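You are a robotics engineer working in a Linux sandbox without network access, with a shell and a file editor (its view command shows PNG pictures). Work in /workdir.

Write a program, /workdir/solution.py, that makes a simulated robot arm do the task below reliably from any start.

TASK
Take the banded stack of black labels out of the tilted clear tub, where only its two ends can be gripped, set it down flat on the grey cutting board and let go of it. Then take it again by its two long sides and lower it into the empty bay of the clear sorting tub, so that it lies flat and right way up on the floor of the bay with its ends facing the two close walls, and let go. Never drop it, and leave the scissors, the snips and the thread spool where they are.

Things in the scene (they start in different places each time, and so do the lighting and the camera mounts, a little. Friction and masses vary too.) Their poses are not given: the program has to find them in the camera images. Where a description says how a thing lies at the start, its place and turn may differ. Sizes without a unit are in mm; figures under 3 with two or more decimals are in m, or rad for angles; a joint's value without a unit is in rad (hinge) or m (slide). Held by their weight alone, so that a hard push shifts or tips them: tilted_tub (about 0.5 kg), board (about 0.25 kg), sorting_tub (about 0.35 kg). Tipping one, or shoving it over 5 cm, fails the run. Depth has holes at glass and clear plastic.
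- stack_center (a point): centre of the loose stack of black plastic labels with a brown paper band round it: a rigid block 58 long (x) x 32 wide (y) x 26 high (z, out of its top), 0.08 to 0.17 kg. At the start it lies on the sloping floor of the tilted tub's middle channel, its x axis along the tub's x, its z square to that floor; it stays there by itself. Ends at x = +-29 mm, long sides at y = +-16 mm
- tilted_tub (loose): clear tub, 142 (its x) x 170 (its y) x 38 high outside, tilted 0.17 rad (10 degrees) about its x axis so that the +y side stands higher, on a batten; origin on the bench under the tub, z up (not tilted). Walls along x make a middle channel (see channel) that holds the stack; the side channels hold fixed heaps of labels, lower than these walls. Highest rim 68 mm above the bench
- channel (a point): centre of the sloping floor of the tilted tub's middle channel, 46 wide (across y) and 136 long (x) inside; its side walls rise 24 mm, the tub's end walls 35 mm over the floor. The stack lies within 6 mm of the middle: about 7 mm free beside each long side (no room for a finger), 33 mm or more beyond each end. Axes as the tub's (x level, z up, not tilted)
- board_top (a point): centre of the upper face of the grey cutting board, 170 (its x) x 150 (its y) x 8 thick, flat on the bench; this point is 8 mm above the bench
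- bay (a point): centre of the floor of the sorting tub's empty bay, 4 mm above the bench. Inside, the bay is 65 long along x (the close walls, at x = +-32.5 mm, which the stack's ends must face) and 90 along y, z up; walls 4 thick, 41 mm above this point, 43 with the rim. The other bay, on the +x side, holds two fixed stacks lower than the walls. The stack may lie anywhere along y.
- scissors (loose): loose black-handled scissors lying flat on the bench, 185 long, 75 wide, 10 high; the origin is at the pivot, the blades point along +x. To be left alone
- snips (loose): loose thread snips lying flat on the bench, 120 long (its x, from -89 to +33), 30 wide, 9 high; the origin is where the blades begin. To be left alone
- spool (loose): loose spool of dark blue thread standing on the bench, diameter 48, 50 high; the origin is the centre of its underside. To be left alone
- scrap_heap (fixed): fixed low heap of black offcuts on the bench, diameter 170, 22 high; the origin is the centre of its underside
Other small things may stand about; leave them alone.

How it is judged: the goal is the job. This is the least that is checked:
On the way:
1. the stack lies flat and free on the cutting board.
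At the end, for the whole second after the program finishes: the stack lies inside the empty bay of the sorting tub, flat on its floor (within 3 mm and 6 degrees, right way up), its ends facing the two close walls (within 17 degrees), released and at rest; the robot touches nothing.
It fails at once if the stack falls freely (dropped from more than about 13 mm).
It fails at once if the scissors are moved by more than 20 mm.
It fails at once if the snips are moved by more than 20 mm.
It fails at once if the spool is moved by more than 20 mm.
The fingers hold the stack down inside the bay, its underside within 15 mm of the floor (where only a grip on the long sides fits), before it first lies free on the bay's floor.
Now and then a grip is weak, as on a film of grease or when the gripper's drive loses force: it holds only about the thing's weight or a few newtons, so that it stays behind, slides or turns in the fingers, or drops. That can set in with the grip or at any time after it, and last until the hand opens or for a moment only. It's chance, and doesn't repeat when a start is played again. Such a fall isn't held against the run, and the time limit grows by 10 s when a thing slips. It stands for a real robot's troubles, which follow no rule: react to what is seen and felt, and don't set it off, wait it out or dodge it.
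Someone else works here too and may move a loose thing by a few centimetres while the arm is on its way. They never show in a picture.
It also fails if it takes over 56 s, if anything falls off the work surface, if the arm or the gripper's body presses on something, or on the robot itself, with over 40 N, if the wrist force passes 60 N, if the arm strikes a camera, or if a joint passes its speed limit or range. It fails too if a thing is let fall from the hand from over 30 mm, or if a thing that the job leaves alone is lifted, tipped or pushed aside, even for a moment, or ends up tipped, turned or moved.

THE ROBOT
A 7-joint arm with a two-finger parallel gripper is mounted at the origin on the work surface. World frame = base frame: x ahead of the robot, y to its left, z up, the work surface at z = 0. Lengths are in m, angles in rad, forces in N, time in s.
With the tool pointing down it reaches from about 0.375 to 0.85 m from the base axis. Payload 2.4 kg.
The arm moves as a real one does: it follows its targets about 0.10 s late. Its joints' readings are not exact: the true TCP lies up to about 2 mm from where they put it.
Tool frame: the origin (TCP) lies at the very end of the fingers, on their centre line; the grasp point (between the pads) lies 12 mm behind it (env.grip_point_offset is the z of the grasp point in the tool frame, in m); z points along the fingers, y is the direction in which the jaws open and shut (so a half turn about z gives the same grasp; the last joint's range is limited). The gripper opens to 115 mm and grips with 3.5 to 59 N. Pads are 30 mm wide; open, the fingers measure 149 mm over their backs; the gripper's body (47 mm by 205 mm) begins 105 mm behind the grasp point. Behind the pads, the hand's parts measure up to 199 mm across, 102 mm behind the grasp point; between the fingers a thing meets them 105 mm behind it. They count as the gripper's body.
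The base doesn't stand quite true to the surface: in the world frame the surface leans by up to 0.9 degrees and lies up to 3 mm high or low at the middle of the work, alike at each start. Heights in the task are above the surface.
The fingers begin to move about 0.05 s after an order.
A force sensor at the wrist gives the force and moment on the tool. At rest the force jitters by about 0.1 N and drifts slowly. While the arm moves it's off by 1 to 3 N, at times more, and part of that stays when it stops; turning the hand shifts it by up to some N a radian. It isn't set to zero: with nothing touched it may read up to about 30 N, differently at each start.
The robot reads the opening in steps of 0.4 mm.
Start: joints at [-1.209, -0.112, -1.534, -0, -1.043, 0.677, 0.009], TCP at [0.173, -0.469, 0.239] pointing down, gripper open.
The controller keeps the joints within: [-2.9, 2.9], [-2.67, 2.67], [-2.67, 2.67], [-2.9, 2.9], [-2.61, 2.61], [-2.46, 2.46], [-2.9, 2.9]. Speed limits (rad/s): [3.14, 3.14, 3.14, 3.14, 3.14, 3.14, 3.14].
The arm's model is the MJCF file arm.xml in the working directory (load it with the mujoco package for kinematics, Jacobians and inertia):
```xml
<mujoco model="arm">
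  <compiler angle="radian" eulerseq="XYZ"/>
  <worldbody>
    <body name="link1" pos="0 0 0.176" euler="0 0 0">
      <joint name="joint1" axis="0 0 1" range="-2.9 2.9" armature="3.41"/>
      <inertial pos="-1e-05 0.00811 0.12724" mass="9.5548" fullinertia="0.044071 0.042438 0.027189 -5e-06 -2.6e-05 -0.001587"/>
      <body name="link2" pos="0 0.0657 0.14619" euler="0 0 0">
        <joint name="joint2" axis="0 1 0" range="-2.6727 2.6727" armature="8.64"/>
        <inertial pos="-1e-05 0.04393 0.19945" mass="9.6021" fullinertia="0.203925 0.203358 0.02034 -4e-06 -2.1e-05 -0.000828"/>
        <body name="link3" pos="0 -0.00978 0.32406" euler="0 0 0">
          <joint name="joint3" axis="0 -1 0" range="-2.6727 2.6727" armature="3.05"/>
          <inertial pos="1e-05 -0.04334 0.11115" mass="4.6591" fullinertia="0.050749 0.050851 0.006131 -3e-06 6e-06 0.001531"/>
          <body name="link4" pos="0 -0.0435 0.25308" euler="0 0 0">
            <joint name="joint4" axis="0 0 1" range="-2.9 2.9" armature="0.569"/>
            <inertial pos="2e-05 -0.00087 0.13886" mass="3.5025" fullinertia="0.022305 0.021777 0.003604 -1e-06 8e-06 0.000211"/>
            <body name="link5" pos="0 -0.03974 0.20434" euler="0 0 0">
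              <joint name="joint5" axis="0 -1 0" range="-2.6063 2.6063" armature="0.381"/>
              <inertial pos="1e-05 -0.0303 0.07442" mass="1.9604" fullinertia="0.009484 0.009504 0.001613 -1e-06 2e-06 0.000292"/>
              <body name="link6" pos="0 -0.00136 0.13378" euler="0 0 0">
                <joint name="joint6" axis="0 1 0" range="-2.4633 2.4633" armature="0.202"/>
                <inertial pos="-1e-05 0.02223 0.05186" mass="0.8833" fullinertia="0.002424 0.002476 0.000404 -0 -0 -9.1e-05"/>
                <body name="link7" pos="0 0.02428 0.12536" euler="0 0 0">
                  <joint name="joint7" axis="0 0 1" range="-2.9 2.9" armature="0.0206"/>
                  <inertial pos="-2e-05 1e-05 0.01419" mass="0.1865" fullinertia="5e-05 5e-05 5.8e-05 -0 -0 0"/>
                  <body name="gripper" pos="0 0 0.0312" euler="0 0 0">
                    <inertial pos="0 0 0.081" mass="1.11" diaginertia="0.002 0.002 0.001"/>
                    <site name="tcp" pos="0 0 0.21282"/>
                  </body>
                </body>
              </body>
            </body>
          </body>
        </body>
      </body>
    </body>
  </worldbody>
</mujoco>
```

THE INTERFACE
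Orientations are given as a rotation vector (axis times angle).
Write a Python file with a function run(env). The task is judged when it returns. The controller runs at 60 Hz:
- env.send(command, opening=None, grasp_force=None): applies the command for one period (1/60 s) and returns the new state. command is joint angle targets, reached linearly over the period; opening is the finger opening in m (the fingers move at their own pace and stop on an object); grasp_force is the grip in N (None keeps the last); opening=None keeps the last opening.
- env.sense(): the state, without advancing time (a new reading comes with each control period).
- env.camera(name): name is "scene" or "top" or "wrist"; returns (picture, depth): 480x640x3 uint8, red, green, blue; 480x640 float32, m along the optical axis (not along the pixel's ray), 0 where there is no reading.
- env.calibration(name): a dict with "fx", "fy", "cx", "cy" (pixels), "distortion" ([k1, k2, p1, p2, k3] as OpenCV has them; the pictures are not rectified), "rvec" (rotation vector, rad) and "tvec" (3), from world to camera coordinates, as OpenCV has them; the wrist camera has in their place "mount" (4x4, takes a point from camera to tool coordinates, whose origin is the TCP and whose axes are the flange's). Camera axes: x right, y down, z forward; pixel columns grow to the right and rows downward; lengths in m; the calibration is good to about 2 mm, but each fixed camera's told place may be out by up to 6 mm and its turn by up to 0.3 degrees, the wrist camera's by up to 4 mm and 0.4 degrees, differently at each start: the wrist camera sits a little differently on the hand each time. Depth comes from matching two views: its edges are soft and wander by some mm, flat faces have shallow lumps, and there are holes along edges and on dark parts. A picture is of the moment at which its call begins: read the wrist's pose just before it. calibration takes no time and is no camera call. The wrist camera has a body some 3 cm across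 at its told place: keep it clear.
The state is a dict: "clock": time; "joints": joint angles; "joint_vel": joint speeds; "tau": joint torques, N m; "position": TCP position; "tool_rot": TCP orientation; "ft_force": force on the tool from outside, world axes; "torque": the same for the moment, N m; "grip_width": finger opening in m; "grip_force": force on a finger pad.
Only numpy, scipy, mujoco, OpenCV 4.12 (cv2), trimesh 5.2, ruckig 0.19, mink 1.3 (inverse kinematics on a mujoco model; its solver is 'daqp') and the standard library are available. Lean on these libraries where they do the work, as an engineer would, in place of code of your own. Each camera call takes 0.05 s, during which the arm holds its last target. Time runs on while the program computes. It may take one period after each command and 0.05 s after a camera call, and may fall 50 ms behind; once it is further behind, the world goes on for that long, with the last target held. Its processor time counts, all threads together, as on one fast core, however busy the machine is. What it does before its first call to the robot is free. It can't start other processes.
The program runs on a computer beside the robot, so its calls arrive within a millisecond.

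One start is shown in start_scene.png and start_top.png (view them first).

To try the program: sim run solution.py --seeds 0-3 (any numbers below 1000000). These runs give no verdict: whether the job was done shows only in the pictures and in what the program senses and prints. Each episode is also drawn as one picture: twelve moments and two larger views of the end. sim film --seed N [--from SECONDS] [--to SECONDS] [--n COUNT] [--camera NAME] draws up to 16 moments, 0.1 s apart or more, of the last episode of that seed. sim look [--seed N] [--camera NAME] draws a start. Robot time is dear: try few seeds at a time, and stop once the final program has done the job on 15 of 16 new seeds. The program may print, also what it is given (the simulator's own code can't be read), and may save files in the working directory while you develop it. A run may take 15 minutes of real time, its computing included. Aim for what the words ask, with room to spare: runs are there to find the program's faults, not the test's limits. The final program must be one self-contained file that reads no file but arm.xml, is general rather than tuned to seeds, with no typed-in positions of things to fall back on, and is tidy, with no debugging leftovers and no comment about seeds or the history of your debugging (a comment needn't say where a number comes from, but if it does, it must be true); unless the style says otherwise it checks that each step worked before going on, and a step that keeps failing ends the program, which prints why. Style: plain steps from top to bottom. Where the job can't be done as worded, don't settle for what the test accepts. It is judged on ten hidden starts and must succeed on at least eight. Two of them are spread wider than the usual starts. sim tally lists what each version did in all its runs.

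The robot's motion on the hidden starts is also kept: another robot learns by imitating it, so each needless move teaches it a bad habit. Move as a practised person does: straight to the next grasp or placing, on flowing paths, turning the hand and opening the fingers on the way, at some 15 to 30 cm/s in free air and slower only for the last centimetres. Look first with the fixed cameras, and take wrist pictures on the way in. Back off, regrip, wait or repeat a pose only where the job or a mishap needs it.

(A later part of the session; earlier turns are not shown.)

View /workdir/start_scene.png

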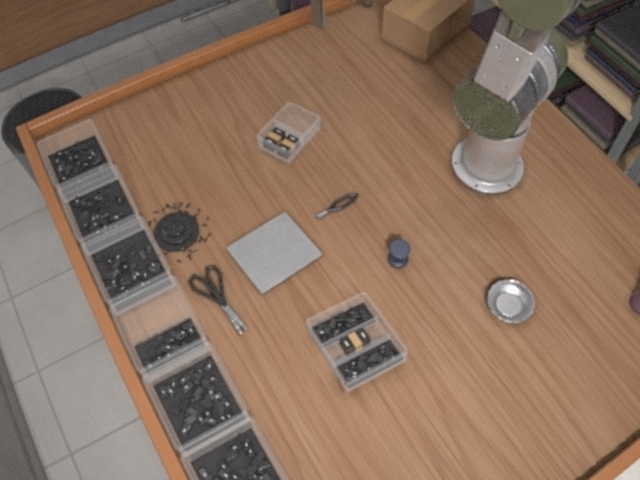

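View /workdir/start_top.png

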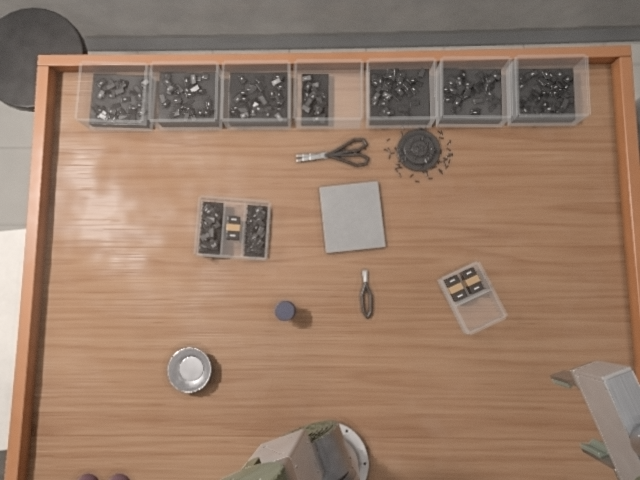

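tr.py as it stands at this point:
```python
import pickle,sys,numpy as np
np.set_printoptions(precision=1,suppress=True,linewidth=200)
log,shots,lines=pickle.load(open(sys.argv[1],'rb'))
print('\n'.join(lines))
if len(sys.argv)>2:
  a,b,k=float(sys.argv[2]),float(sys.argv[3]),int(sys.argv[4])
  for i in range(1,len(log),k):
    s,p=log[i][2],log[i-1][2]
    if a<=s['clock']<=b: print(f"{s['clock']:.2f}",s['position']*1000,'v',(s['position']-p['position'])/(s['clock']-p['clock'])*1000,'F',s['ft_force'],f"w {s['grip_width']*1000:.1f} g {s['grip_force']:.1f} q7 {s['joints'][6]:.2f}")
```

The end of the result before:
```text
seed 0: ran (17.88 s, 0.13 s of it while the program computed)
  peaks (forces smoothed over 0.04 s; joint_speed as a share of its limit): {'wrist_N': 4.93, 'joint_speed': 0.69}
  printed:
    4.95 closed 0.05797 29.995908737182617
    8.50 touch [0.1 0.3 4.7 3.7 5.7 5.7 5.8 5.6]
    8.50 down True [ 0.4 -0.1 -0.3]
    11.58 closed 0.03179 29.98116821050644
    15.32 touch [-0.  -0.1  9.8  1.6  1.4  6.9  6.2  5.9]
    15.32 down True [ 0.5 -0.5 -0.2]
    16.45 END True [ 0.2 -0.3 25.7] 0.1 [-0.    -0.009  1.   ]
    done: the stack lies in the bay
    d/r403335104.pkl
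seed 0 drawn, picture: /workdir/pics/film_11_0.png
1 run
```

View /workdir/pics/film_11_0.png

```bash
cd /workdir; python tr.py d/r403335104.pkl 0 20 6
cat > sh.py <<'E'
import pickle,sys,numpy as np,cv2
log,shots,lines=pickle.load(open(sys.argv[1],'rb'))
ims=[cv2.putText(cv2.resize(r[0][...,::-1],(480,360)),f"{i} {n} {s['clock']:.2f}",(5,20),0,.6,(0,255,255)) for i,(n,s,r,c) in enumerate(shots)]
while len(ims)%4: ims.append(ims[0]*0)
cv2.imwrite('a.png',np.vstack([np.hstack(ims[i:i+4]) for i in range(0,len(ims),4)]))
E
python sh.py d/r403335104.pkl
```

View /workdir/a.png

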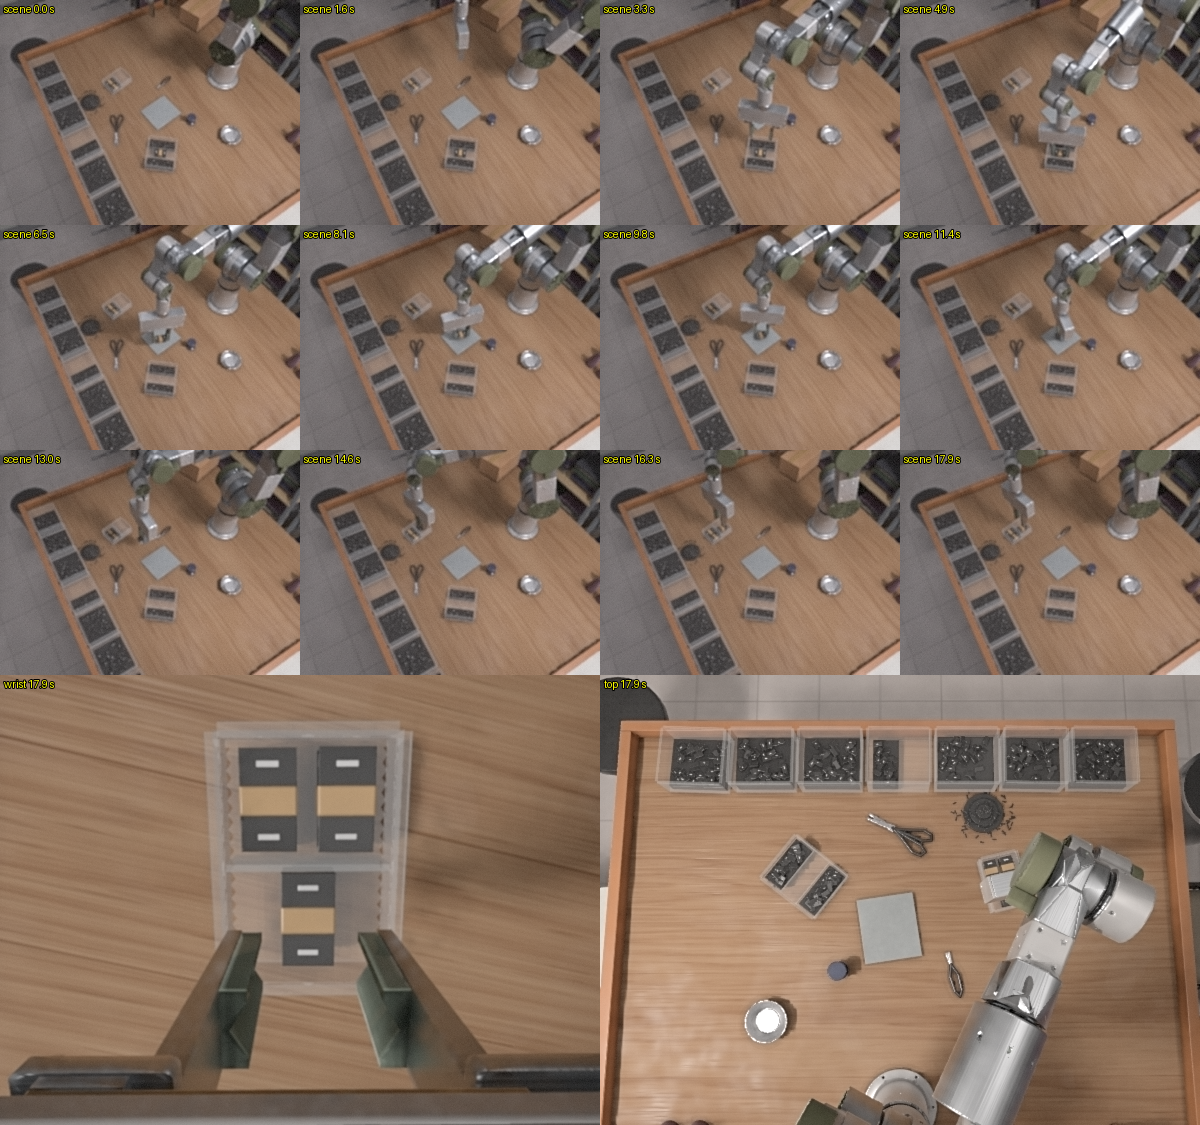

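```text
0.00 top fit 0.959 0.82 [ 608.7 -284.1   35.7] 12.6 [0. 0. 1.]
0.00 top fit 0.952 0.87 [ 599.3 -241.9   33. ] 13.3 [0. 0. 1.]
0.00 top fit 0.954 0.85 [586.3 240.   50.3] 141.6 [0. 0. 1.]
0.00 top board [0.4533 0.0283] [0.169 0.15 ] 0.011888644
3.55 wrist fit 0.996 1.1 [580.8 239.8  47. ] 142.4 [-0.103 -0.139  0.985]
3.55 aim 0 6.5 [ 0.5827  0.2424  0.0283  4.0564  0.1398 -0.1033]
3.83 wrist fit 0.93 1.25 [581.4 240.2  47.2] 142.3 [-0.104 -0.137  0.985]
3.83 aim 1 0.8 [ 0.5834  0.2428  0.0285  4.0547  0.1378 -0.1041]
4.95 closed 0.05797 29.995908737182617
6.90 wrist fit 0.958 0.87 [455.8  29.2 100.6] 166.1 [-0.004 -0.005  1.   ]
6.90 held [  0.3  -1.1 -19.1] [ 0.003 -0.001 -1.   ] [-0.013  1.    -0.001]
6.90 wrist board [0.4474 0.034 ] [0.172 0.136] 0.011903528
6.90 aim 0 9.3 [ 0.4463  0.0345  0.0188  4.5024 -0.0033 -0.0002]
7.23 wrist fit 0.959 0.87 [449.6  28.7  59.7] 166.6 [ 0.003 -0.006  1.   ]
7.23 held [  0.3  -1.1 -19.2] [ 0.008 -0.001 -1.   ] [-0.013  1.    -0.001]
7.23 wrist board [0.4487 0.0269] [0.172 0.15 ] 0.011879086
7.23 aim 1 7.3 [ 0.4476  0.0273  0.0187  4.5025 -0.0078  0.0006]
7.52 wrist fit 0.962 0.89 [447.5  31.8  57. ] 167.2 [0.002 0.003 1.   ]
7.52 held [  0.3  -1.1 -19.1] [ 0.002 -0.001 -1.   ] [-0.013  1.    -0.001]
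7.52 wrist board [0.4488 0.0258] [0.172 0.152] 0.011874643
7.52 aim 2 1.1 [ 0.4477  0.0262  0.0187  4.5016 -0.0027 -0.0009]
8.50 touch [0.1 0.3 4.7 3.7 5.7 5.7 5.8 5.6]
8.50 down True [ 0.4 -0.1 -0.3]
10.07 wrist fit 0.882 2.11 [447.7  25.2  38. ] 168.3 [-0. -0.  1.]
10.07 aim 0 1.6 [ 0.4477  0.0252  0.019   2.9382  0.     -0.0002]
10.47 wrist fit 0.862 1.07 [446.8  25.2  38. ] 168.2 [-0.006 -0.007  1.   ]
10.47 aim 1 1.0 [ 0.4469  0.0253  0.019   2.9363  0.0075 -0.0064]
11.58 closed 0.03179 29.98116821050644
13.57 wrist fit 0.994 1.05 [ 605.1 -284.6   34.9] 13.3 [-0.001 -0.012  1.   ]
13.57 wrist fit 0.994 1.17 [ 594.9 -241.8   35.1] 13.3 [-0.005 -0.004  1.   ]
13.57 wrist fit 0.811 2.51 [ 525.5 -244.8  113.8] 10.2 [-0.    -0.008  1.   ]
13.57 held [ -0.4  -0.9 -18.8] [ 0.001 -0.002 -1.   ] [-1.     0.003 -0.001]
13.57 aim 0 4.5 [ 0.5313 -0.2786  0.0162  3.3718 -0.0026  0.0009]
13.87 wrist fit 0.997 1.14 [ 605.1 -284.7   35.1] 13.3 [ 0.    -0.012  1.   ]
13.87 wrist fit 0.996 1.16 [ 594.9 -242.    35.1] 13.4 [-0.009 -0.003  1.   ]
13.87 wrist fit 0.832 2.48 [ 531.  -276.2   99.6] 13.0 [ 0.009 -0.004  1.   ]
13.87 held [ -0.4  -0.9 -18.8] [-0.001 -0.    -1.   ] [-1.     0.003  0.001]
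13.87 aim 1 0.3 [ 0.5314 -0.2787  0.0163  3.372   0.0003 -0.0013]
15.32 touch [-0.  -0.1  9.8  1.6  1.4  6.9  6.2  5.9]
15.32 down True [ 0.5 -0.5 -0.2]
16.45 wrist fit 0.996 1.14 [ 605.1 -284.6   35.1] 13.4 [-0.004 -0.009  1.   ]
16.45 wrist fit 0.995 1.16 [ 594.9 -241.9   35.2] 13.4 [-0.007 -0.002  1.   ]
16.45 wrist fit 0.995 1.14 [ 532.1 -279.8   34.8] 13.4 [-0.    -0.009  1.   ]
16.45 END True [ 0.2 -0.3 25.7] 0.1 [-0.    -0.009  1.   ]
0.13 [ 170.7 -463.8  230.2] v [  3.4 -13.5  17.4] F [ 2.4  4.1 -7. ] w 115.2 g 0.0 q7 0.01
0.23 [ 170.  -461.6  227.1] v [-13.4  49.8 -59.9] F [ 1.7  5.  -8.2] w 109.6 g 0.0 q7 0.01
0.33 [ 169.4 -460.3  225.7] v [ 1.8 -1.4 15.9] F [ 1.3  4.1 -7.3] w 98.0 g 0.0 q7 0.01
0.43 [ 172.  -456.4  225.1] v [ 33.8  77.9 -12.5] F [ 1.6  3.5 -7.8] w 85.6 g 0.0 q7 -0.00
0.53 [ 177.7 -446.4  225.1] v [ 81.3 120.3   3.6] F [ 0.8  4.  -8.5] w 77.4 g 0.0 q7 -0.02
0.63 [ 189.  -429.9  224.6] v [124.9 195.4 -12.5] F [ 0.8  4.7 -7.8] w 76.3 g 0.0 q7 -0.04
0.73 [ 201.8 -408.5  222.5] v [135.  228.3 -25.5] F [-0.3  3.8 -7.6] w 75.9 g 0.0 q7 -0.06
0.83 [ 215.9 -384.7  219.8] v [142.8 241.3 -27.7] F [-1.   4.2 -7.4] w 75.9 g 0.0 q7 -0.09
0.93 [ 230.1 -360.8  217. ] v [142.3 240.  -29.4] F [-0.9  4.2 -8.5] w 75.9 g 0.0 q7 -0.11
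1.03 [ 244.2 -336.8  214. ] v [141.5 240.1 -30.4] F [-1.2  5.  -6.9] w 75.9 g 0.0 q7 -0.14
1.13 [ 258.3 -313.   211. ] v [141.4 240.2 -30.6] F [-1.6  4.8 -7.8] w 75.9 g 0.0 q7 -0.15
1.23 [ 272.4 -289.1  207.9] v [141.8 239.6 -30.4] F [-2.6  4.4 -7.7] w 75.9 g 0.0 q7 -0.17
1.33 [ 286.5 -265.2  204.9] v [141.4 239.7 -30.9] F [-4.1  4.  -7.8] w 75.9 g 0.0 q7 -0.18
1.43 [ 300.6 -241.3  201.8] v [141.5 240.  -31. ] F [-3.6  2.9 -7.9] w 75.9 g 0.0 q7 -0.19
1.53 [ 314.7 -217.4  198.7] v [141.4 240.2 -31.1] F [-5.   3.7 -8. ] w 75.9 g 0.0 q7 -0.20
1.63 [ 328.8 -193.5  195.6] v [141.6 240.2 -31.3] F [-4.7  2.7 -6.8] w 75.9 g 0.0 q7 -0.21
1.73 [ 342.2 -169.1  192.4] v [128.1 248.3 -33.5] F [-4.6  2.9 -7.7] w 75.9 g 0.0 q7 -0.22
1.83 [ 354.7 -144.4  189. ] v [135.2 241.8 -29.6] F [-6.2  2.3 -8.1] w 75.9 g 0.0 q7 -0.23
1.93 [ 369.5 -121.   187.8] v [155.  233.   -9.2] F [-5.7  1.6 -6.9] w 75.9 g 0.0 q7 -0.24
2.03 [383.7 -97.2 184.9] v [131.  244.  -41.1] F [-5.9  1.2 -7.5] w 75.9 g 0.0 q7 -0.25
2.13 [396.2 -72.9 179.8] v [120.3 244.8 -58.7] F [-7.3  0.5 -7.4] w 75.9 g 0.0 q7 -0.26
2.23 [408.5 -48.7 174.9] v [137.8 237.8 -34.3] F [-7.9  0.3 -8. ] w 75.9 g 0.0 q7 -0.27
2.33 [423.  -25.1 172. ] v [142.2 237.9 -30.8] F [-7.4  0.2 -7.9] w 75.9 g 0.0 q7 -0.28
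2.43 [436.8  -1.3 168.8] v [139.1 238.3 -32.6] F [-7.7 -1.1 -8.8] w 75.9 g 0.0 q7 -0.30
2.53 [450.8  22.4 165.6] v [140.3 238.3 -32.2] F [-9.9 -2.2 -8. ] w 75.9 g 0.0 q7 -0.32
2.63 [464.8  46.1 162.3] v [140.4 238.2 -32.4] F [-8.3 -2.9 -8.4] w 75.9 g 0.0 q7 -0.34
2.73 [478.7  69.9 159.1] v [140.4 238.9 -32.5] F [-7.8 -2.8 -9.5] w 75.9 g 0.0 q7 -0.37
2.83 [492.7  93.7 155.8] v [141.9 240.5 -32.8] F [-8.3 -3.3 -8.6] w 75.9 g 0.0 q7 -0.40
2.93 [507.1 117.8 152.6] v [146.1 242.7 -32.5] F [-8.3 -4.1 -8.5] w 75.9 g 0.0 q7 -0.43
3.03 [521.9 142.2 149.4] v [150.6 245.4 -31.6] F [-8.  -5.8 -7.5] w 75.9 g 0.0 q7 -0.46
3.13 [536.4 166.5 146.2] v [135.1 240.6 -33.1] F [-8.3 -5.8 -8.8] w 75.9 g 0.0 q7 -0.50
3.23 [549.2 189.2 142.7] v [123.6 216.5 -37.6] F [-7.5 -6.5 -9.2] w 75.9 g 0.0 q7 -0.54
3.33 [560.3 208.3 137.9] v [100.1 170.6 -61. ] F [-7.2 -6.6 -8.9] w 75.9 g 0.0 q7 -0.57
3.43 [567.  221.4 128.8] v [  44.5  103.7 -114.9] F [-7.9 -6.5 -7.8] w 75.9 g 0.0 q7 -0.59
3.53 [571.8 229.1 115.2] v [  51.3   58.3 -144.7] F [-7.4 -6.7 -9.9] w 75.9 g 0.0 q7 -0.60
3.68 [580.6 234.2  97.5] v [ 33.5  10.3 -95.3] F [-8.3 -7.8 -8.8] w 75.9 g 0.0 q7 -0.60
3.78 [583.  235.5  85.6] v [ -22.5   -7.7 -136.6] F [-6.7 -7.1 -8.9] w 75.9 g 0.0 q7 -0.61
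3.93 [577.5 234.6  72.8] v [-25.9  17.8 -29.6] F [ -8.8  -7.5 -10.2] w 75.9 g 0.0 q7 -0.62
4.03 [578.4 235.7  72.2] v [19.5 -2.4  0.9] F [-8.  -7.4 -9.2] w 75.9 g 0.0 q7 -0.62
4.13 [581.1 237.   71.8] v [ 30.8  22.4 -22.4] F [-7.5 -8.1 -8.3] w 75.9 g 0.0 q7 -0.62
4.23 [581.8 237.7  65. ] v [-11.    1.1 -94.9] F [-7.5 -8.1 -8.5] w 75.9 g 0.0 q7 -0.62
4.33 [580.5 238.4  55. ] v [ -6.5  11.5 -95.9] F [-8.3 -7.6 -9.4] w 75.9 g 0.0 q7 -0.62
4.43 [581.2 239.7  46.6] v [ 13.   13.9 -77.5] F [-8.  -7.3 -9.1] w 75.9 g 0.0 q7 -0.62
4.53 [582.3 241.1  39. ] v [  8.4  12.6 -77. ] F [-7.5 -7.1 -9.3] w 75.9 g 0.0 q7 -0.62
4.63 [582.5 242.   31.8] v [ -2.5   6.5 -65.1] F [-7.5 -7.3 -9.6] w 75.9 g 0.0 q7 -0.62
4.73 [582.2 242.3  27.8] v [  0.8   2.5 -18.9] F [-7.8 -7.6 -9.5] w 73.3 g 0.0 q7 -0.62
4.83 [583.2 242.7  28.1] v [12.5  3.5 10.3] F [-7.7 -7.5 -9.1] w 62.5 g 0.0 q7 -0.62
4.93 [583.5 242.8  28.3] v [-0.1  0.1  0.3] F [-8.2 -7.4 -7.1] w 58.0 g 30.0 q7 -0.62
5.03 [583.5 242.8  28.3] v [0.  0.1 0.3] F [-8.2 -7.5 -7.1] w 58.0 g 30.0 q7 -0.62
5.13 [583.5 242.8  28.3] v [-0.1  0.1 -0.3] F [-8.3 -7.6 -7.2] w 58.0 g 30.0 q7 -0.62
5.23 [583.1 242.6  28.5] v [-20.9  -8.2   9.4] F [ -6.5  -7.5 -11.5] w 58.0 g 30.0 q7 -0.62
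5.33 [578.2 241.4  34.8] v [-42.2  -6.  103.9] F [ -8.1  -7.7 -12.1] w 58.0 g 30.0 q7 -0.62
5.43 [576.9 241.4  49.7] v [  7.9  -0.8 178.9] F [ -8.2  -7.3 -11.4] w 58.0 g 30.0 q7 -0.62
5.53 [578.6 240.2  68.2] v [ 11.2 -17.  177.4] F [-7.2 -7.6 -9.8] w 58.0 g 30.0 q7 -0.62
5.63 [578.  238.1  82.9] v [-14.5 -26.6 124. ] F [-8.1 -6.8 -9.9] w 58.0 g 30.0 q7 -0.62
5.73 [576.1 233.6  91.7] v [-26.  -56.9  62.9] F [-6.9 -7.4 -9.4] w 58.0 g 30.0 q7 -0.63
5.83 [573.9 226.3  97. ] v [-17.1 -90.3  45.9] F [ -6.5  -7.  -10. ] w 58.0 g 30.0 q7 -0.65
5.93 [566.5 213.1  97.4] v [-114.3 -160.4  -18.4] F [-6.1 -6.8 -9.8] w 58.0 g 30.0 q7 -0.69
6.03 [554.1 194.3  96.4] v [-122.7 -207.5    1.2] F [ -7.1  -7.7 -10.5] w 58.0 g 30.0 q7 -0.74
6.13 [541.5 171.9  97.2] v [-134.9 -236.1    7.6] F [ -7.6  -8.5 -10.1] w 58.0 g 30.0 q7 -0.81
6.23 [527.4 147.8  97.7] v [-143.3 -242.4    3.9] F [-7.8 -9.4 -9.9] w 58.0 g 30.0 q7 -0.88
6.33 [513.2 123.7  98. ] v [-142.  -241.5    3.5] F [ -7.5 -10.   -9.2] w 58.0 g 30.0 q7 -0.96
6.43 [499.   99.7  98.3] v [-142.4 -240.4    2.7] F [ -7.  -10.  -10.4] w 58.0 g 30.0 q7 -1.04
6.53 [485.2  76.4  98.6] v [-133.3 -225.     2.7] F [ -7.4 -11.3  -9.5] w 58.0 g 30.0 q7 -1.11
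6.63 [473.4  56.3  98.6] v [-103.7 -182.8   -3.1] F [ -6.6 -11.2  -9.3] w 58.0 g 30.0 q7 -1.18
6.73 [464.8  41.5  96.7] v [ -79.4 -123.7  -36.4] F [ -6.2 -11.8  -8.4] w 58.0 g 30.0 q7 -1.23
6.83 [458.2  32.6  89.4] v [ -51.7  -64.3 -102. ] F [ -5.5 -11.9  -8. ] w 58.0 g 30.0 q7 -1.26
6.98 [455.4  28.9  69.7] v [  12.3   -1.7 -158.7] F [ -3.4 -10.9  -9.5] w 58.0 g 30.0 q7 -1.27
7.08 [453.5  28.8  55.7] v [   6.5   -0.6 -140.3] F [ -5.4 -10.5  -8.8] w 58.0 g 30.0 q7 -1.27
7.18 [450.6  28.1  43.9] v [-49.    0.8 -91.7] F [ -5.8 -11.6  -9.9] w 58.0 g 30.0 q7 -1.27
7.33 [446.1  32.4  37.1] v [-31.8  28.3 -26.1] F [ -5.4 -10.5  -9.9] w 58.0 g 30.0 q7 -1.27
7.43 [445.3  33.4  37.1] v [17.7  3.6 14.8] F [ -5.9 -10.5  -9.4] w 58.0 g 30.0 q7 -1.27
7.58 [446.1  31.7  37.5] v [-6.1 -8.1 -5.8] F [ -5.4 -10.1  -9.6] w 58.0 g 30.0 q7 -1.27
7.68 [446.9  29.5  37.8] v [ 14.9 -17.8   3.8] F [ -5.8 -10.5  -9. ] w 58.0 g 30.0 q7 -1.28
7.78 [448.2  26.2  37.6] v [ 24.6 -31.7  -4.9] F [ -5.9 -11.1  -9.2] w 58.0 g 30.0 q7 -1.29
7.88 [451.2  25.5  35.4] v [ 18.5   6.9 -43.2] F [ -5.2 -10.9  -7.8] w 58.0 g 30.0 q7 -1.29
7.98 [449.4  25.9  28.4] v [-36.7   1.1 -77.3] F [ -6.1 -11.2  -9.3] w 58.0 g 30.0 q7 -1.29
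8.08 [447.1  25.9  22.8] v [ -9.5   0.2 -35.5] F [ -5.8 -10.8  -9.8] w 58.0 g 30.0 q7 -1.29
8.18 [447.9  26.   21.4] v [16.4  1.4 -5.3] F [ -5.6 -11.   -9.1] w 58.0 g 30.0 q7 -1.29
8.28 [448.5  26.1  20.6] v [ -2.7   0.7 -12.5] F [ -5.5 -11.1  -9. ] w 58.0 g 30.0 q7 -1.29
8.38 [448.   26.1  19.1] v [ -4.    0.5 -14.9] F [ -5.9 -11.1  -8.9] w 58.0 g 30.0 q7 -1.29
8.48 [448.1  26.1  18.6] v [ 3.6  0.9 -3.3] F [ -6.9 -11.1  -3.3] w 58.0 g 30.0 q7 -1.29
8.58 [448.5  26.2  17.8] v [  9.6   0.2 -10.7] F [ -5.2 -11.1  -7.9] w 59.5 g 0.0 q7 -1.29
8.68 [448.   26.1  17.4] v [6.  1.  3.1] F [ -6.2 -11.2  -8. ] w 67.7 g 0.0 q7 -1.29
8.78 [448.3  26.1  17.6] v [-7.3 -0.4 -3.2] F [ -5.5 -11.1  -7.6] w 69.6 g 0.0 q7 -1.29
8.88 [448.2  26.4  17.5] v [3.9 1.4 3.5] F [ -5.8 -10.9  -7.9] w 69.9 g 0.0 q7 -1.29
8.98 [444.5  26.1  19.4] v [-68.9  -2.6  46. ] F [ -6.5 -11.4  -8.7] w 69.9 g 0.0 q7 -1.29
9.08 [444.6  26.1  29.6] v [ 44.8   1.2 133.2] F [ -6.6 -11.6  -8. ] w 69.9 g 0.0 q7 -1.29
9.18 [448.2  26.3  43.1] v [ 17.9   0.  126.6] F [ -5.3 -11.3  -7.4] w 69.9 g 0.0 q7 -1.29
9.28 [448.7  26.4  53.3] v [ 3.4  0.9 83.1] F [ -5.5 -11.2  -7.3] w 65.8 g 0.0 q7 -1.29
9.38 [449.   26.4  58.4] v [-1.9  0.3 27.7] F [ -5.5 -11.   -7.4] w 54.6 g 0.0 q7 -1.28
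9.48 [447.9  26.3  58.9] v [-12.1  -1.   -4.7] F [ -5.9 -10.9  -7.8] w 50.5 g 0.0 q7 -1.25
9.58 [447.4  26.3  58.8] v [ 3.2 -0.3  3.6] F [ -6.2 -10.2  -7.8] w 50.1 g 0.0 q7 -1.17
9.68 [447.5  26.   59.1] v [-0.8 -1.9  3.4] F [-6.5 -9.7 -7.8] w 50.1 g 0.0 q7 -1.06
9.78 [447.6  25.9  59.5] v [1.7 0.7 4.8] F [-7.6 -8.3 -7.9] w 50.1 g 0.0 q7 -0.91
9.88 [447.6  26.   60. ] v [ 0.2 -1.   4.9] F [-8.6 -7.1 -8. ] w 50.1 g 0.0 q7 -0.74
9.98 [447.7  25.9  60.5] v [ 0.9 -0.6  5. ] F [-9.2 -4.7 -8.4] w 50.1 g 0.0 q7 -0.57
10.13 [447.8  25.8  61.2] v [ 0.2 -0.4  5.1] F [-8.1 -2.5 -8.8] w 50.1 g 0.0 q7 -0.30
10.23 [447.9  25.7  61.7] v [-1.2 -1.2  6.1] F [-8.8 -0.8 -7.9] w 50.1 g 0.0 q7 -0.14
10.33 [447.7  25.4  62.4] v [-3.3 -3.9  7.6] F [-7.2 -0.3 -8.4] w 50.1 g 0.0 q7 0.01
10.43 [447.7  25.1  63.3] v [ 2.5 -2.4  7.4] F [-6.7  0.9 -8. ] w 50.1 g 0.0 q7 0.13
10.58 [447.4  25.   63.4] v [-1.3  1.  -0.1] F [-6.4  1.4 -7.8] w 50.1 g 0.0 q7 0.23
10.68 [447.7  25.2  64.3] v [10.5 -0.2 19.2] F [-6.1  1.8 -7.5] w 50.1 g 0.0 q7 0.26
10.78 [448.3  24.8  63. ] v [-19.5  -2.7 -52.9] F [-6.   1.3 -6.6] w 50.1 g 0.0 q7 0.26
10.88 [446.3  24.9  55.9] v [  9.5   4.8 -67.3] F [-7.2  1.7 -7.2] w 50.1 g 0.0 q7 0.26
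10.98 [448.   25.   47.5] v [ -6.6  -1.  -95.6] F [-5.6  1.4 -7.6] w 50.1 g 0.0 q7 0.26
11.08 [446.7  25.   37.9] v [ -7.2  -2.4 -93.7] F [-6.3  1.4 -8.4] w 50.1 g 0.0 q7 0.26
11.18 [446.7  25.   29.2] v [  0.8   0.4 -82.9] F [-6.3  2.1 -8.4] w 50.1 g 0.0 q7 0.26
11.28 [446.2  24.9  22. ] v [ -8.7   0.6 -60. ] F [-6.4  1.7 -8.3] w 50.1 g 0.0 q7 0.26
11.38 [445.8  24.8  18.8] v [  4.2  -0.6 -12.5] F [-6.5  1.7 -8.2] w 45.6 g 0.0 q7 0.26
11.48 [447.  25.  19.] v [10.8  3.9  5.5] F [-6.2  2.3 -7.9] w 34.4 g 0.0 q7 0.26
11.58 [447.2  25.   19. ] v [-0.5 -0.2 -0.1] F [-6.1  2.  -6.4] w 31.8 g 30.0 q7 0.26
11.68 [447.2  25.   19. ] v [-0.3  0.1 -0.2] F [-6.1  2.  -6. ] w 31.8 g 30.0 q7 0.26
11.78 [447.2  25.   19. ] v [-0.3  0.2 -0.1] F [-6.   2.  -6.1] w 31.8 g 30.0 q7 0.26
11.88 [446.1  25.   19.5] v [-45.6  -1.5  17.6] F [ -4.6   1.4 -10.9] w 31.8 g 30.0 q7 0.26
11.98 [441.4  24.8  28.2] v [  6.8   0.2 138.7] F [ -7.3   1.5 -10.6] w 31.8 g 30.0 q7 0.26
12.08 [446.   25.1  46.1] v [ 43.3   2.9 194. ] F [-5.2  2.  -9.5] w 31.8 g 30.0 q7 0.26
12.18 [447.4  25.2  64.5] v [  0.2   0.4 173.6] F [-5.7  1.8 -8.8] w 31.8 g 30.0 q7 0.26
12.28 [447.6  25.2  80. ] v [  4.6  -0.1 140.2] F [-6.2  1.9 -8.9] w 31.8 g 30.0 q7 0.26
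12.38 [448.5  24.1  90.7] v [ 13.  -34.5  81.6] F [-6.6  2.8 -8.5] w 31.8 g 30.0 q7 0.25
12.48 [450.   17.4  95.2] v [ 15.4 -93.6  30.7] F [-6.3  3.4 -9.3] w 31.8 g 30.0 q7 0.23
12.58 [453.2   4.3  97.7] v [  37.  -157.3    8.2] F [-5.6  3.  -8.9] w 31.8 g 30.0 q7 0.18
12.68 [456.8 -15.1  97.1] v [  57.7 -219.1   -6.9] F [-7.5  1.7 -9.5] w 31.8 g 30.0 q7 0.11
12.78 [464.4 -39.5  97. ] v [  81.6 -258.3    0.6] F [-7.5  1.7 -8.9] w 31.8 g 30.0 q7 0.03
12.88 [472.3 -66.   96.9] v [  77.8 -267.7   -2.8] F [-7.5  1.4 -9.1] w 31.8 g 30.0 q7 -0.06
12.98 [480.2 -92.6  96.6] v [  79.6 -267.1   -1.8] F [-7.1  0.1 -9. ] w 31.8 g 30.0 q7 -0.15
13.08 [ 488.1 -119.1   96.5] v [  79.6 -265.8   -1.8] F [-6.3  0.5 -8.9] w 31.8 g 30.0 q7 -0.24
13.18 [ 496.1 -145.6   96.3] v [  79.8 -265.3   -2.2] F [-7.4  0.4 -8.8] w 31.8 g 30.0 q7 -0.32
13.28 [ 504.  -172.2   96.1] v [  78.7 -270.    -2.1] F [ -7.8  -0.1 -10. ] w 31.8 g 30.0 q7 -0.41
13.38 [ 511.9 -199.    95.8] v [  79.3 -268.    -2.7] F [-7.5 -0.7 -9.6] w 31.8 g 30.0 q7 -0.48
13.48 [ 519.5 -224.9   95.5] v [  72.3 -249.9   -4.6] F [-8.5 -0.8 -9.2] w 31.8 g 30.0 q7 -0.56
13.63 [ 529.  -256.5   94. ] v [  59.7 -190.3  -14.6] F [-8.6 -1.2 -8.6] w 31.8 g 30.0 q7 -0.64
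13.73 [ 532.1 -268.2   89.8] v [ 35.4 -80.7 -52. ] F [-8.5 -0.8 -8.2] w 31.8 g 30.0 q7 -0.67
13.83 [ 531.4 -274.7   82.7] v [-53.2 -29.  -73.2] F [-8.9 -2.9 -9.8] w 31.8 g 30.0 q7 -0.69
13.98 [ 533.1 -278.    78.3] v [  7.2  -5.8 -20.1] F [-8.  -1.8 -8.3] w 31.8 g 30.0 q7 -0.70
14.08 [ 531.9 -278.2   75.8] v [-15.8 -13.4 -23.2] F [-8.4 -1.  -8.8] w 31.8 g 30.0 q7 -0.71
14.18 [ 532.3 -280.    72.4] v [ 13.4  -8.8 -50.2] F [-8.1 -1.9 -8.2] w 31.8 g 30.0 q7 -0.71
14.28 [ 531.9 -279.7   64.5] v [-16.4   6.2 -95.4] F [-7.8 -1.7 -8.9] w 31.8 g 30.0 q7 -0.71
14.38 [ 530.5 -279.    54.8] v [ -6.9   6.6 -92.1] F [-8.2 -2.1 -9.2] w 31.8 g 30.0 q7 -0.71
14.48 [ 530.9 -278.8   46.6] v [  6.5  -1.  -78.4] F [-8.2 -1.4 -8.9] w 31.8 g 30.0 q7 -0.71
14.58 [ 531.2 -279.    38.8] v [  0.7  -2.2 -78.9] F [-7.8 -1.7 -9.5] w 31.8 g 30.0 q7 -0.71
14.68 [ 531.2 -279.    30.9] v [ -0.    1.9 -80.2] F [-8.2 -1.5 -9.1] w 31.8 g 30.0 q7 -0.71
14.78 [ 530.9 -278.7   23.4] v [ -6.2   3.6 -67.3] F [-8.  -1.6 -9.2] w 31.8 g 30.0 q7 -0.71
14.88 [ 530.3 -278.3   19. ] v [ -2.3   1.7 -24.2] F [ -8.3  -1.8 -10. ] w 31.8 g 30.0 q7 -0.71
14.98 [ 531.3 -278.9   18.6] v [17.1 -9.1  3. ] F [-8.3 -1.5 -9.3] w 31.8 g 30.0 q7 -0.71
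15.08 [ 532.2 -279.3   18.3] v [ 0.3 -0.4 -9.5] F [-8.2 -1.5 -8.9] w 31.8 g 30.0 q7 -0.71
15.18 [ 531.6 -279.    16.7] v [ -6.9   3.6 -17.6] F [-8.2 -1.4 -9.1] w 31.8 g 30.0 q7 -0.71
15.28 [ 531.8 -279.2   16.1] v [10.  -7.1 -5. ] F [-8.5 -2.3 -2.2] w 31.8 g 30.0 q7 -0.71
15.38 [ 531.9 -279.3   16. ] v [ 4.5 -3.4 -3.2] F [-9.  -1.9 -7. ] w 32.2 g 0.0 q7 -0.71
15.48 [ 531.4 -278.7   14.6] v [-19.1   9.6  -8. ] F [-9.  -1.2 -8. ] w 40.8 g 0.0 q7 -0.71
15.58 [ 532.2 -279.1   15.1] v [ 4.9 -1.2  7.5] F [-7.6 -2.1 -7.5] w 43.8 g 0.0 q7 -0.71
15.68 [ 531.6 -278.9   14.7] v [-9.1  3.4 -6.6] F [-7.7 -1.6 -8.2] w 44.1 g 0.0 q7 -0.71
15.78 [ 530.  -278.    15.6] v [-46.9  25.   25.7] F [-7.  -1.8 -9. ] w 44.1 g 0.0 q7 -0.71
15.88 [ 526.7 -276.3   24.4] v [  8.7  -5.1 142. ] F [-8.5 -1.  -9.6] w 44.1 g 0.0 q7 -0.71
15.98 [ 530.6 -278.3   43.2] v [ 38.2 -19.9 204.3] F [-7.7 -1.8 -7.9] w 44.1 g 0.0 q7 -0.71
16.08 [ 532.2 -279.2   62.5] v [  4.4  -2.1 180.9] F [-7.3 -1.8 -7.7] w 44.1 g 0.0 q7 -0.71
16.18 [ 532.4 -279.2   78.4] v [  1.8  -1.2 144.2] F [-8.1 -1.9 -7.1] w 44.1 g 0.0 q7 -0.71
16.28 [ 532.6 -279.4   89.7] v [ 2.4 -1.1 86.4] F [-8.1 -1.9 -7.3] w 44.1 g 0.0 q7 -0.71
16.38 [ 532.3 -279.2   94.2] v [-9.5  4.9 17.9] F [-8.3 -1.8 -7.4] w 44.1 g 0.0 q7 -0.71
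```

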